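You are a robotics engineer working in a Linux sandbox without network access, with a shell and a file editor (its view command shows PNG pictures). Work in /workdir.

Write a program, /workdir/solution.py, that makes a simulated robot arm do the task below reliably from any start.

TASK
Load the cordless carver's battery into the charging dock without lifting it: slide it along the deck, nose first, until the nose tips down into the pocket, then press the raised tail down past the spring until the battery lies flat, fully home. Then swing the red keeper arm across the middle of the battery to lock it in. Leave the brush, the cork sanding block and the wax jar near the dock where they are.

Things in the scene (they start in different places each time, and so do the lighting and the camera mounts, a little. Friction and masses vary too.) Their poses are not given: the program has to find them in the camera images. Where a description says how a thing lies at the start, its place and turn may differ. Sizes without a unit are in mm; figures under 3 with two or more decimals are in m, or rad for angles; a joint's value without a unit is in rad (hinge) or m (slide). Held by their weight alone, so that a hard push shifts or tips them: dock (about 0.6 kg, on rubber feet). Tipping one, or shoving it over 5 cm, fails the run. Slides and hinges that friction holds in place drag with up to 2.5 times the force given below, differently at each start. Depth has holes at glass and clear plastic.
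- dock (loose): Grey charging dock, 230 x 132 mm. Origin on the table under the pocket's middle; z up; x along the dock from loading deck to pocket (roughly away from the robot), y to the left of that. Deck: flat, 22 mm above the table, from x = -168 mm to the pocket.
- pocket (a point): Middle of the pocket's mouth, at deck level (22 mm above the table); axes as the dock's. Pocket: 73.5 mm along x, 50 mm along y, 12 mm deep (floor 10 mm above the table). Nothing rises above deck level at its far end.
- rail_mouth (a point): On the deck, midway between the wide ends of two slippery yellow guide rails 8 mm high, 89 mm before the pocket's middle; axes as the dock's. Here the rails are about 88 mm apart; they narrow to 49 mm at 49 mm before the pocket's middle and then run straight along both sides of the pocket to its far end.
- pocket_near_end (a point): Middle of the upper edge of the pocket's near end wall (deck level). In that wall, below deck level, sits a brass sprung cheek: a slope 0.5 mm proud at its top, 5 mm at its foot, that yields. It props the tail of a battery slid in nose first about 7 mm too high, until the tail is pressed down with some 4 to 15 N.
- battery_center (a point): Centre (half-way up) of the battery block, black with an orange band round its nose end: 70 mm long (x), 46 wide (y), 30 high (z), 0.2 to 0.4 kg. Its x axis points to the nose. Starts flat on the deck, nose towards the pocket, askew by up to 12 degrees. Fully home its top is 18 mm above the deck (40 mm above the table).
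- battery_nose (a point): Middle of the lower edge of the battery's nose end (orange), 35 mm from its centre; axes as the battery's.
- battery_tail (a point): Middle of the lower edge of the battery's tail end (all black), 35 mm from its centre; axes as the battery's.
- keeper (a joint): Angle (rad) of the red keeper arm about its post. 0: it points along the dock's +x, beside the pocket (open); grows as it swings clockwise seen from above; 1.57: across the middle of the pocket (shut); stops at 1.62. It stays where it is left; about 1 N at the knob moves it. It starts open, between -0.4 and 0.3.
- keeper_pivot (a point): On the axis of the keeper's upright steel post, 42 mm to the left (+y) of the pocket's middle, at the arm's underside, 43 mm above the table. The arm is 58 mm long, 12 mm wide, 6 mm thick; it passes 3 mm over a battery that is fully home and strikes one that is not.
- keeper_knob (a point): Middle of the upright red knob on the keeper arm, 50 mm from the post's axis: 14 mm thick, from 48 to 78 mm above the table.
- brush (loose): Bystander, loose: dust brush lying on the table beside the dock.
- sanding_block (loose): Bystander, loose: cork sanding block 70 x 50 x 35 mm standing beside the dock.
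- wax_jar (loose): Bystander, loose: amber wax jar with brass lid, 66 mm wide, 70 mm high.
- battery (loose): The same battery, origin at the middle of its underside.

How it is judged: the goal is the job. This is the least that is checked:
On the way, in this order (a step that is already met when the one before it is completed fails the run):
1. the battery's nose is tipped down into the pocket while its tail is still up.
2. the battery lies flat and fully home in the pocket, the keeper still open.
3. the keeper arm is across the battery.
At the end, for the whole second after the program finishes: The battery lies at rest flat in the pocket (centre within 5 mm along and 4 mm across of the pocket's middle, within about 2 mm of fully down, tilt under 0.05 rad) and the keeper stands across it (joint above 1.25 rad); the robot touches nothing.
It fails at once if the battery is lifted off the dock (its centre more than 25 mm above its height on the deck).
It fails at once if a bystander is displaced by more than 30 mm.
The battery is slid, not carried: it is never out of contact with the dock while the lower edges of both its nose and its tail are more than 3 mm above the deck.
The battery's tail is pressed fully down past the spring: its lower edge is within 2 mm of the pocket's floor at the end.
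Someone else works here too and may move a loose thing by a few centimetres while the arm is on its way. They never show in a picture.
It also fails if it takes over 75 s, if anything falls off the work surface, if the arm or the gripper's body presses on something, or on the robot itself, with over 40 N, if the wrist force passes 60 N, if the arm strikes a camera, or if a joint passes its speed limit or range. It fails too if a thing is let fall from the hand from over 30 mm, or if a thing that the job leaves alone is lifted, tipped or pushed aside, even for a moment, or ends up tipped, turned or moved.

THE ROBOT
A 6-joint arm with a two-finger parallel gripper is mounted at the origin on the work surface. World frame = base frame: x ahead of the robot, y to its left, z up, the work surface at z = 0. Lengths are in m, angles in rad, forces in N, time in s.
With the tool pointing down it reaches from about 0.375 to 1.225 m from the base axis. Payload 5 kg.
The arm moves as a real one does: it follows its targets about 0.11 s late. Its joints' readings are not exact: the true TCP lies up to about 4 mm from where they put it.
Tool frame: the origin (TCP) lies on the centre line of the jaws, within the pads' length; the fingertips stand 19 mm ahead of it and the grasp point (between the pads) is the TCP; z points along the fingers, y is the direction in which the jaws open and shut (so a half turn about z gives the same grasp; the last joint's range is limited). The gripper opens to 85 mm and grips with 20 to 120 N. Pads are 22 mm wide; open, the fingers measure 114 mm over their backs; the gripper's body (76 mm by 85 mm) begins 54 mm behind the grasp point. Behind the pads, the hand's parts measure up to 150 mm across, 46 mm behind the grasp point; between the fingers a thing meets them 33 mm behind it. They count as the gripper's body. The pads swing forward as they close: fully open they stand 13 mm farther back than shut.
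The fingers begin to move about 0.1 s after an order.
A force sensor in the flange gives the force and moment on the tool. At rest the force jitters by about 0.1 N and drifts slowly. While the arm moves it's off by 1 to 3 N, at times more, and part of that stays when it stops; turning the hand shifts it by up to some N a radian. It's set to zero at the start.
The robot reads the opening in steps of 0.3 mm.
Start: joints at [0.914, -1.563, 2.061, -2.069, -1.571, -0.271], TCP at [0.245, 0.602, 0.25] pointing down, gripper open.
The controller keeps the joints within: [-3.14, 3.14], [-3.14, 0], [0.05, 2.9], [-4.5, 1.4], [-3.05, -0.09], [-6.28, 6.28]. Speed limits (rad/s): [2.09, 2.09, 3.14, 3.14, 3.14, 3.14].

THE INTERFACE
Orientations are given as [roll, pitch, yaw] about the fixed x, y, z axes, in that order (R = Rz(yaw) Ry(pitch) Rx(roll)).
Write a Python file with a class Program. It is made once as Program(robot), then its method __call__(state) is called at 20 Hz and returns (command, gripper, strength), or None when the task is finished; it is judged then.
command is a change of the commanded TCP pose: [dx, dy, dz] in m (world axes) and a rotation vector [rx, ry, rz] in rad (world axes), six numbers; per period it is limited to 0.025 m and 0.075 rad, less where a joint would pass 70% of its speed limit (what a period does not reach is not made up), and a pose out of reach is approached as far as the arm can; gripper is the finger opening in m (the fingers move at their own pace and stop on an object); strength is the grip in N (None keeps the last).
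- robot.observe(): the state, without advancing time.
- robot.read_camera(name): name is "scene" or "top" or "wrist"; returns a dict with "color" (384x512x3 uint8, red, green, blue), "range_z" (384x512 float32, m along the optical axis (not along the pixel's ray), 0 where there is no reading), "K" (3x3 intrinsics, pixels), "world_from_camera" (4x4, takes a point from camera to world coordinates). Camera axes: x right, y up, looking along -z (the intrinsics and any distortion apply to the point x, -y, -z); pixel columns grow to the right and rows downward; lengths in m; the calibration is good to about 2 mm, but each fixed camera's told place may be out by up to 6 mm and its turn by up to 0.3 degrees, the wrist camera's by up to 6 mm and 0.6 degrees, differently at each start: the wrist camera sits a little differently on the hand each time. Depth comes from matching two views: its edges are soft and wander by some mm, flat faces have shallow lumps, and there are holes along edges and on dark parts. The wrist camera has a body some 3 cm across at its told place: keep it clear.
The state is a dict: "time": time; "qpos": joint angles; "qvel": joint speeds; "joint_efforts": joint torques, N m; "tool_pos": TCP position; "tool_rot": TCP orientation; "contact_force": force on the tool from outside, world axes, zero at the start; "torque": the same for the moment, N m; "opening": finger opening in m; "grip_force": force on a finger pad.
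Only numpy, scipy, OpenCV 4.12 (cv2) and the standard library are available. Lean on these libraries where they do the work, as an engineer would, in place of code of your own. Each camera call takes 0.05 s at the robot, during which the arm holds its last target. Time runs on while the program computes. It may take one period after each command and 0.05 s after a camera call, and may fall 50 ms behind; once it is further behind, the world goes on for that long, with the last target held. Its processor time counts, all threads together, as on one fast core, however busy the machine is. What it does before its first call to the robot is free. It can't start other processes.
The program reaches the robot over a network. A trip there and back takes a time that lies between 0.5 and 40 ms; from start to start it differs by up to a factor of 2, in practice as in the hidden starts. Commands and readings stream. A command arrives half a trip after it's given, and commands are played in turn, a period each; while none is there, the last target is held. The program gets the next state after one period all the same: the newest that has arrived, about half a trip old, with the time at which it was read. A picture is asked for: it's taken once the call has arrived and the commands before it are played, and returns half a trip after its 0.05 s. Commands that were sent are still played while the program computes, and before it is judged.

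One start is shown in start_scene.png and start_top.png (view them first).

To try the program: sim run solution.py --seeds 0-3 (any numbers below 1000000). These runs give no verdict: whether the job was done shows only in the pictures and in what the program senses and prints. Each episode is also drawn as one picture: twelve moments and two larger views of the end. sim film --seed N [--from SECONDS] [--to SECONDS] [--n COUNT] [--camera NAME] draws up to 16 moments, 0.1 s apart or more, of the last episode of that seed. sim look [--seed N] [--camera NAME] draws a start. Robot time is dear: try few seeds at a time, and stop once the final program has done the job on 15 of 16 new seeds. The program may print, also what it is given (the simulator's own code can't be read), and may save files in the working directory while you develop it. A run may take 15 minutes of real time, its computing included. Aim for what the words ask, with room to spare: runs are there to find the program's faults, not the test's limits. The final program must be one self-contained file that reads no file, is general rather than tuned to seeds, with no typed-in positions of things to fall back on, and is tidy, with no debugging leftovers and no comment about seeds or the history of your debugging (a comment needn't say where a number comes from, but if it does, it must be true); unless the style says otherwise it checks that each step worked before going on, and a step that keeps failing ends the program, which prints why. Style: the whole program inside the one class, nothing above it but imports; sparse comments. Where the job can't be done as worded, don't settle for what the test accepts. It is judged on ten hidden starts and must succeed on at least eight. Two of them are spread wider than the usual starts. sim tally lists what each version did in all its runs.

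View /workdir/start_scene.png

View /workdir/start_top.png

```bash
cd /workdir; ls -la; sim --help; sim run --help; sim look --help; sim film --help; nproc; python3 -c "import matplotlib; print(1)"
```

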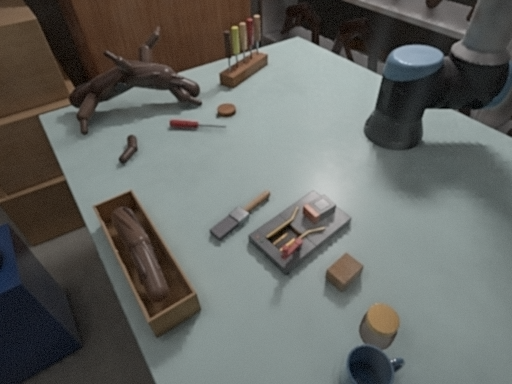

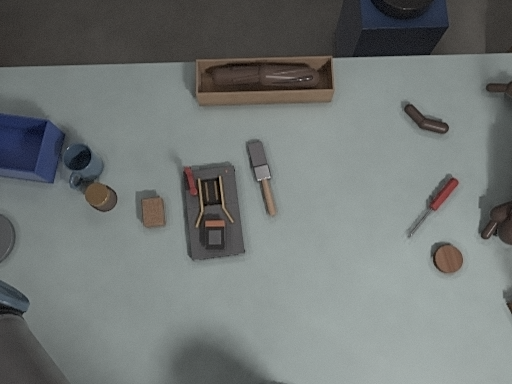

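```text
total 524
drwxr-xr-x  3 agent agent   4096 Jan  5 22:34 .
drwxr-xr-x 23 root  root    4096 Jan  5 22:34 ..
drwxr-xr-x  2 agent agent   4096 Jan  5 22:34 pics
-rw-r--r--  1 agent agent 275444 Jan  1  1970 start_scene.png
-rw-r--r--  1 agent agent 243643 Jan  1  1970 start_top.png
usage: sim [-h] {run,look,film,tally} ...

positional arguments:
  {run,look,film,tally}

options:
  -h, --help            show this help message and exit
usage: sim run [-h] [--seeds SEEDS] [--film] program

positional arguments:
  program

options:
  -h, --help     show this help message and exit
  --seeds SEEDS
  --film
usage: sim look [-h] [--seed SEED] [--camera CAMERA]

options:
  -h, --help       show this help message and exit
  --seed SEED
  --camera CAMERA
usage: sim film [-h] [--seed SEED] [--from START] [--to STOP] [--n N]
                [--camera CAMERA]

options:
  -h, --help       show this help message and exit
  --seed SEED
  --from START
  --to STOP
  --n N
  --camera CAMERA
4
Traceback (most recent call last):
  File "<string>", line 1, in <module>
    import matplotlib; print(1)
    ^^^^^^^^^^^^^^^^^
ModuleNotFoundError: No module named 'matplotlib'
```

```bash
cd /workdir; for s in 0 1 2 3 4 5; do sim look --seed $s --camera top; done; sim look --seed 0 --camera wrist; ls pics; python3 -c "import cv2,scipy,numpy;print(numpy.__version__,scipy.__version__)"
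```

```text
picture: /workdir/pics/look_1.png
picture: /workdir/pics/look_2.png
picture: /workdir/pics/look_3.png
picture: /workdir/pics/look_4.png
picture: /workdir/pics/look_5.png
picture: /workdir/pics/look_6.png
picture: /workdir/pics/look_7.png
look_1.png
look_2.png
look_3.png
look_4.png
look_5.png
look_6.png
look_7.png
2.3.5 1.16.1
```

```bash
cd /workdir; python3 -c "
import cv2,numpy as np
I=[cv2.imread(f'pics/look_{i}.png') for i in range(1,8)]
print([i.shape for i in I])
cv2.imwrite('m.png',np.vstack([np.hstack(I[:3]),np.hstack(I[3:6])]))"
```

View /workdir/m.png

View /workdir/pics/look_7.png

```text
[(384, 512, 3), (384, 512, 3), (384, 512, 3), (384, 512, 3), (384, 512, 3), (384, 512, 3), (384, 512, 3)]
```

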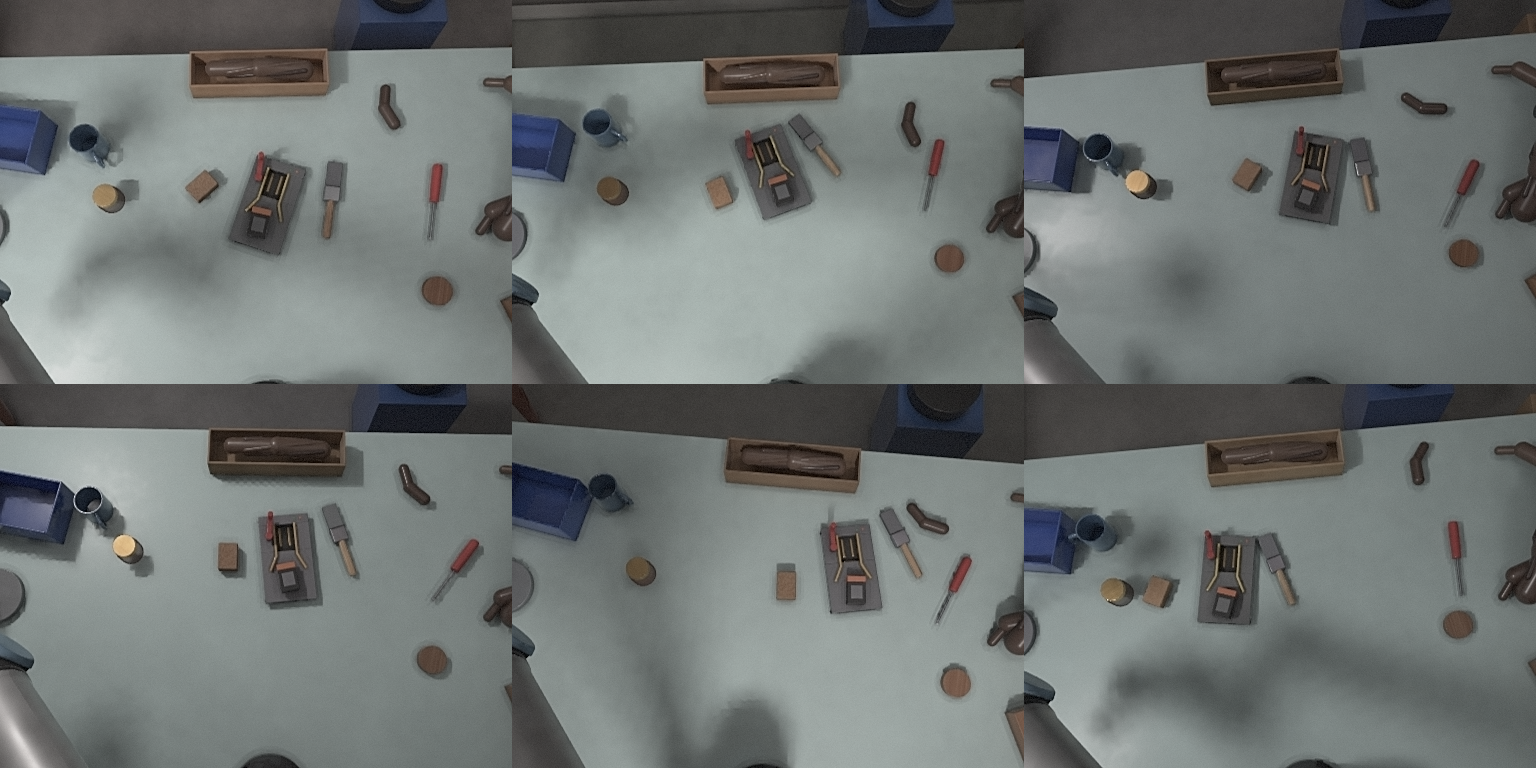

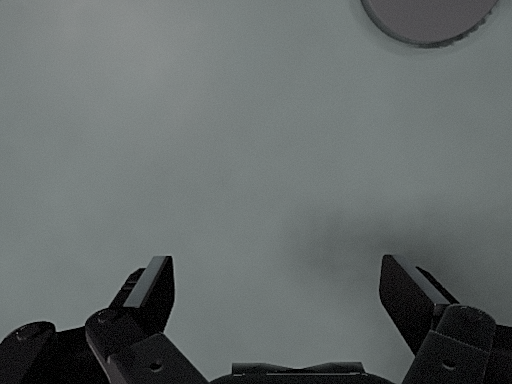

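```bash
cd /workdir; mkdir -p d; cat > p0.py <<'E'
import numpy as np, pickle, time
class Program:
    def __init__(s, robot): s.r=robot
    def __call__(s, st):
        D={n:s.r.read_camera(n) for n in ('top','scene','wrist')}
        D['st']=st
        np.set_printoptions(precision=4,suppress=True)
        print(st)
        for n in ('top','scene','wrist'): print(n,D[n].keys(),D[n]['K'],D[n]['world_from_camera'])
        pickle.dump(D,open('d/start_%d.pkl'%(time.time()*1000),'wb'))
        return None
E
sim run p0.py --seeds 0-1; ls d
```

```text
seed 0: ran (1.47 s)
  peaks (forces smoothed over 0.04 s; joint_speed as a share of its limit): {'wrist_N': 0.03, 'joint_speed': 0.0}
  printed:
    {'time': 0.0, 'qpos': array([ 0.914 , -1.5633,  2.0612, -2.0688, -1.5708, -0.271 ]), 'qvel': array([ 0.0002, -0.0005, -0.001 ,  0.0001, -0.001 ,  0.    ]), 'joint_efforts': array([  0.0107, -42.1673, -41.4537,  -4.133 ,  -0.0077,   0.0022]), 'tool_pos': array([0.2446, 0.6022, 0.2503]), 'tool_rot': array([ 3.1416, -0.0001,  1.185 ]), 'contact_force': array([0., 0., 0.]), 'torque': array([-0.    , -0.0004,  0.0003]), 'grip_force': 0.0, 'opening': 0.085408}
    top dict_keys(['color', 'range_z', 'K', 'world_from_camera']) [[469.0989   0.     261.6319]
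     [  0.     469.0989 197.8818]
     [  0.       0.       1.    ]] [[-0.0248  0.9758 -0.2171  0.2806]
     [-0.9997 -0.0247  0.0031  0.004 ]
     [-0.0023  0.2171  0.9761  1.1826]
     [ 0.      0.      0.      1.    ]]
    scene dict_keys(['color', 'range_z', 'K', 'world_from_camera']) [[343.1897   0.     261.9193]
     [  0.     343.1897 185.9995]
     [  0.       0.       1.    ]] [[-0.8052 -0.4101  0.4283  0.8984]
     [ 0.5929 -0.5667  0.5721  0.5294]
     [ 0.0081  0.7146  0.6995  0.6864]
     [ 0.      0.      0.      1.    ]]
    wrist dict_keys(['color', 'range_z', 'K', 'world_from_camera']) [[343.645    0.     253.1988]
     [  0.     343.645  191.1656]
     [  0.       0.       1.    ]] [[ 0.9268  0.3617  0.1016  0.2631]
     [-0.3757  0.8923  0.2502  0.6684]
     [-0.0001 -0.27    0.9629  0.375 ]
     [ 0.      0.      0.      1.    ]]
seed 1: ran (1.47 s)
  peaks (forces smoothed over 0.04 s; joint_speed as a share of its limit): {'wrist_N': 0.03, 'joint_speed': 0.0}
  printed:
    {'time': 0.0, 'qpos': array([ 0.914 , -1.5633,  2.0612, -2.0688, -1.5708, -0.271 ]), 'qvel': array([-0.0003, -0.0001, -0.0009,  0.0004,  0.0004,  0.0007]), 'joint_efforts': array([  0.0119, -42.1744, -41.451 ,  -4.1322,  -0.0017,   0.005 ]), 'tool_pos': array([0.2446, 0.6022, 0.2503]), 'tool_rot': array([ 3.1416, -0.0001,  1.185 ]), 'contact_force': array([0., 0., 0.]), 'torque': array([0.0051, 0.0034, 0.0019]), 'grip_force': 0.0, 'opening': 0.085408}
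    top dict_keys(['color', 'range_z', 'K', 'world_from_camera']) [[469.0989   0.     261.6319]
     [  0.     469.0989 197.8818]
     [  0.       0.       1.    ]] [[-0.0392  0.9736 -0.2247  0.2631]
     [-0.9992 -0.0404 -0.0007  0.0145]
     [-0.0098  0.2245  0.9744  1.2037]
     [ 0.      0.      0.      1.    ]]
    scene dict_keys(['color', 'range_z', 'K', 'world_from_camera']) [[343.1897   0.     261.9193]
     [  0.     343.1897 185.9995]
     [  0.       0.       1.    ]] [[-0.7851 -0.4267  0.449   0.9012]
     [ 0.6194 -0.5474  0.5628  0.508 ]
     [ 0.0056  0.72    0.694   0.6481]
     [ 0.      0.      0.      1.    ]]
    wrist dict_keys(['color', 'range_z', 'K', 'world_from_camera']) [[343.645    0.     253.1988]
     [  0.     343.645  191.1656]
     [  0.       0.       1.    ]] [[ 0.9268  0.3617  0.1016  0.2631]
     [-0.3757  0.8923  0.2502  0.6684]
     [-0.0001 -0.27    0.9629  0.375 ]
     [ 0.      0.      0.      1.    ]]
2 run
start_1799188514772.pkl
start_1799188514853.pkl
```

```bash
cd /workdir; cat > u.py <<'E'
import numpy as np,cv2,pickle,glob
np.set_printoptions(precision=4,suppress=True,linewidth=200)
def cloud(f):
    z=f['range_z'];K=f['K'];T=f['world_from_camera']
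    v,u=np.indices(z.shape)
    P=np.stack([(u-K[0,2])/K[0,0]*z,-(v-K[1,2])/K[1,1]*z,-z],-1)
    return P@T[:3,:3].T+T[:3,3]
def hm(f,lo=-.01,hi=.08):
    P=cloud(f);h=cv2.applyColorMap(np.clip((P[...,2]-lo)/(hi-lo)*255,0,255).astype('u1'),cv2.COLORMAP_TURBO);h[f['range_z']==0]=0;return h
E
python3 -c "
from u import *
R=[]
for n in sorted(glob.glob('d/start*')):
    D=pickle.load(open(n,'rb'));f=D['top']
    R.append(np.hstack([cv2.resize(a[110:270,190:350],None,fx=3,fy=3,interpolation=0) for a in (f['color'][...,::-1],hm(f))]+[cv2.resize(hm(D['wrist'],.2,.32),(640,480))]))
cv2.imwrite('m.png',np.vstack(R))"
```

View /workdir/m.png

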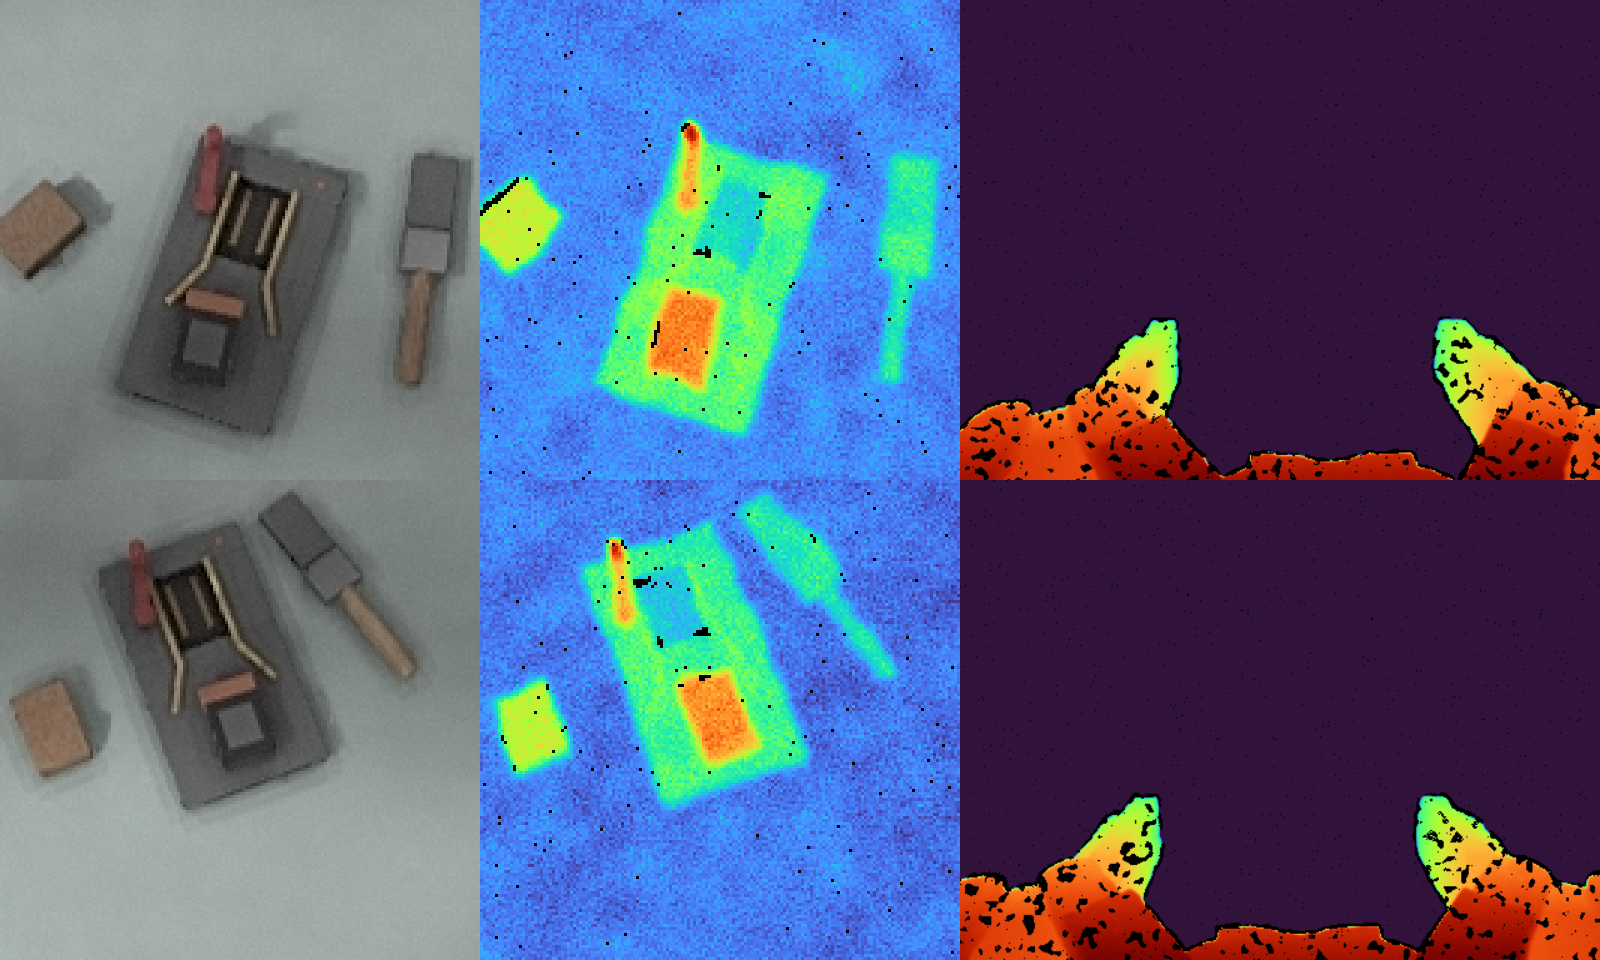

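```bash
cd /workdir; cat > p1.py <<'E'
import numpy as np, pickle, time, cv2
from scipy.spatial.transform import Rotation as Rot
class Program:
    def __init__(s, robot):
        s.r=robot; s.g=None; s.open=.085; s.log=[]
    def __call__(s, st):
        s.st=st
        if s.g is None:
            s.pos=st['tool_pos'].copy(); s.yaw=st['tool_rot'][2]; s.g=s.run()
        c=next(s.g,None)
        return None if c is None else (c,s.open,40)
    def move(s,p,yaw,v=.35):
        p0,y0=s.pos.copy(),s.yaw
        n=int(max(np.linalg.norm(p-p0)/v,abs(yaw-y0)/.9,.5)*20)+1
        for i in range(1,n+1):
            u=i/n;u=u*u*(3-2*u)
            q=p0+(p-p0)*u;y=y0+(yaw-y0)*u
            c=np.r_[q-s.pos,0,0,y-s.yaw];s.pos=q;s.yaw=y
            yield c
    def wait(s,t):
        for i in range(int(t*20)): yield np.zeros(6)
    def snap(s,tag):
        D={n:s.r.read_camera(n) for n in ('top','scene','wrist')};D['st']=s.st;D['tag']=tag;s.log.append(D)
        print(tag,s.st['time'],(s.st['tool_pos']-s.pos).round(4),s.st['contact_force'].round(2),s.st['opening'])
        return D
    def coarse(s,f):
        z=f['range_z'];K=f['K'];T=f['world_from_camera']
        v,u=np.indices(z.shape)
        h=(np.stack([(u-K[0,2])/K[0,0]*z,-(v-K[1,2])/K[1,1]*z,-z],-1)@T[2,:3]+T[2,3]).astype('f4')
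        h-=np.median(h[abs(h)<.015])
        X,Y=np.meshgrid(np.arange(.2,1.1,.004),np.arange(-.55,.55,.004))
        P=(np.stack([X,Y,X*0+.022],-1)-T[:3,3])@T[:3,:3]
        H=cv2.remap(h,(K[0,2]-K[0,0]*P[...,0]/P[...,2]).astype('f4'),(K[1,2]+K[1,1]*P[...,1]/P[...,2]).astype('f4'),0)
        deck=((H>.015)&(H<.034)).astype('f4');tall=((H>.04)&(H<.062)).astype('f4')
        a,b=np.meshgrid(*[np.arange(-52,53)*.004]*2);best=(-9,)
        for yaw in np.radians(np.arange(-88,90,4)):
            x=a*np.cos(yaw)+b*np.sin(yaw);y=-a*np.sin(yaw)+b*np.cos(yaw)
            d=np.maximum(abs(x+.053)-.115,abs(y)-.066)
            i=(d<0)&(d>-.016);o=(d>.002)&(d<.016)
            S=cv2.filter2D(deck,-1,(i/i.sum()-o/o.sum()).astype('f4'))
            j=S.argmax()
            if S.flat[j]>best[0]: best=(S.flat[j],X.flat[j],Y.flat[j],yaw)
        print(best);return best[1:]
    def run(s):
        x,y,a=s.coarse(s.snap('start')['top'])
        W=lambda u,v,z:np.array([x+u*np.cos(a)-v*np.sin(a),y+u*np.sin(a)+v*np.cos(a),z])
        yield from s.move(W(-.1,0,.2),a);yield from s.wait(.5);s.snap('hi')
        s.open=0
        yield from s.move(W(-.12,0,.15),a);yield from s.wait(1);s.snap('mid')
        s.open=.016
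        yield from s.move(W(-.12,0,.115),a);yield from s.wait(.5);s.snap('lo')
        yield from s.move(W(-.17,0,.09),a);yield from s.wait(.5);s.snap('behind')
        pickle.dump((s.log,(x,y,a)),open('d/v_%d.pkl'%(time.time()*1000),'wb'))
E
sim run p1.py --seeds 0-3; python3 -c "
from u import *
R=[]
for n in sorted(glob.glob('d/v_*')):
    L,p=pickle.load(open(n,'rb'))
    R.append(np.hstack([D['wrist']['color'][...,::-1] for D in L[1:4]]+[hm(L[2]['wrist'])]))
cv2.imwrite('m.png',np.vstack(R))"
```

View /workdir/m.png

```text
seed 0: ran (8.31 s, 0.11 s of it while the program computed)
  peaks (forces smoothed over 0.04 s; joint_speed as a share of its limit): {'wrist_N': 1.47, 'joint_speed': 0.55}
  printed:
    start 0.0 [0. 0. 0.] [0. 0. 0.] 0.085408
    (np.float32(0.8228937), np.float64(0.5760000000000003), np.float64(-0.029999999999999583), np.float64(-0.3490658503988659))
    hi 2.6333 [-0.0022  0.0055  0.0005] [  7.8  -11.14   0.03] 0.084864
    mid 4.3667 [-0.0022  0.0055  0.0005] [  8.39 -11.58   0.27] 0.0
    lo 5.6 [-0.0022  0.0055  0.0005] [  8.11 -12.46   0.19] 0.016048
    behind 6.8333 [-0.0022  0.0055  0.0005] [  8.26 -11.71   0.42] 0.016048
seed 1: ran (8.42 s, 0.11 s of it while the program computed)
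  peaks (forces smoothed over 0.04 s; joint_speed as a share of its limit): {'wrist_N': 1.41, 'joint_speed': 0.49}
  printed:
    start 0.0 [0. 0. 0.] [0. 0. 0.] 0.085408
    (np.float32(0.7671882), np.float64(0.6600000000000004), np.float64(0.03000000000000047), np.float64(0.2792526803190927))
    hi 2.7333 [-0.0031  0.0059  0.0005] [-6.62 -0.23 -0.25] 0.084864
    mid 4.4667 [-0.0031  0.0059  0.0005] [-5.75 -0.5  -0.02] 0.0
    lo 5.7 [-0.0031  0.0059  0.0005] [-5.91 -1.01  0.51] 0.016048
    behind 6.9333 [-0.0031  0.0059  0.0005] [-5.57 -0.49  0.11] 0.016048
seed 2: ran (8.53 s, 0.1 s of it while the program computed)
  peaks (forces smoothed over 0.04 s; joint_speed as a share of its limit): {'wrist_N': 1.3, 'joint_speed': 0.52}
  printed:
    start 0.0 [0. 0. 0.] [0. 0. 0.] 0.085408
    (np.float32(0.8523341), np.float64(0.6440000000000003), np.float64(-0.08199999999999963), np.float64(-0.2792526803190927))
    hi 2.875 [-0.0019  0.0042  0.0003] [-3.32 -0.98 -0.35] 0.085136
    mid 4.6083 [-0.0019  0.0042  0.0003] [-3.22 -1.54  0.81] 0.0
    lo 5.8333 [-0.0019  0.0042  0.0003] [-3.32 -1.34  0.76] 0.016048
    behind 7.0583 [-0.0019  0.0042  0.0003] [-2.27 -1.35  0.18] 0.016048
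seed 3: ran (8.55 s, 0.09 s of it while the program computed)
  peaks (forces smoothed over 0.04 s; joint_speed as a share of its limit): {'wrist_N': 1.34, 'joint_speed': 0.52}
  printed:
    start 0.0 [0. 0. 0.] [0. 0. 0.] 0.085408
    (np.float32(0.8396782), np.float64(0.6400000000000003), np.float64(-0.029999999999999583), np.float64(0.13962634015954636))
    hi 2.825 [-0.0024  0.0053  0.0004] [ 0.35 -1.63 -0.58] 0.084864
    mid 4.5667 [-0.0024  0.0053  0.0004] [ 0.43 -1.69  0.23] 0.0
    lo 5.8083 [-0.0024  0.0053  0.0004] [ 0.65 -2.32  0.2 ] 0.016048
    behind 7.05 [-0.0024  0.0053  0.0004] [ 0.84 -1.77  0.2 ] 0.016048
seed 0 drawn, picture: /workdir/pics/film_6_0.png
seed 1 drawn, picture: /workdir/pics/film_6_1.png
seed 2 drawn, picture: /workdir/pics/film_6_2.png
seed 3 drawn, picture: /workdir/pics/film_6_3.png
4 run
```

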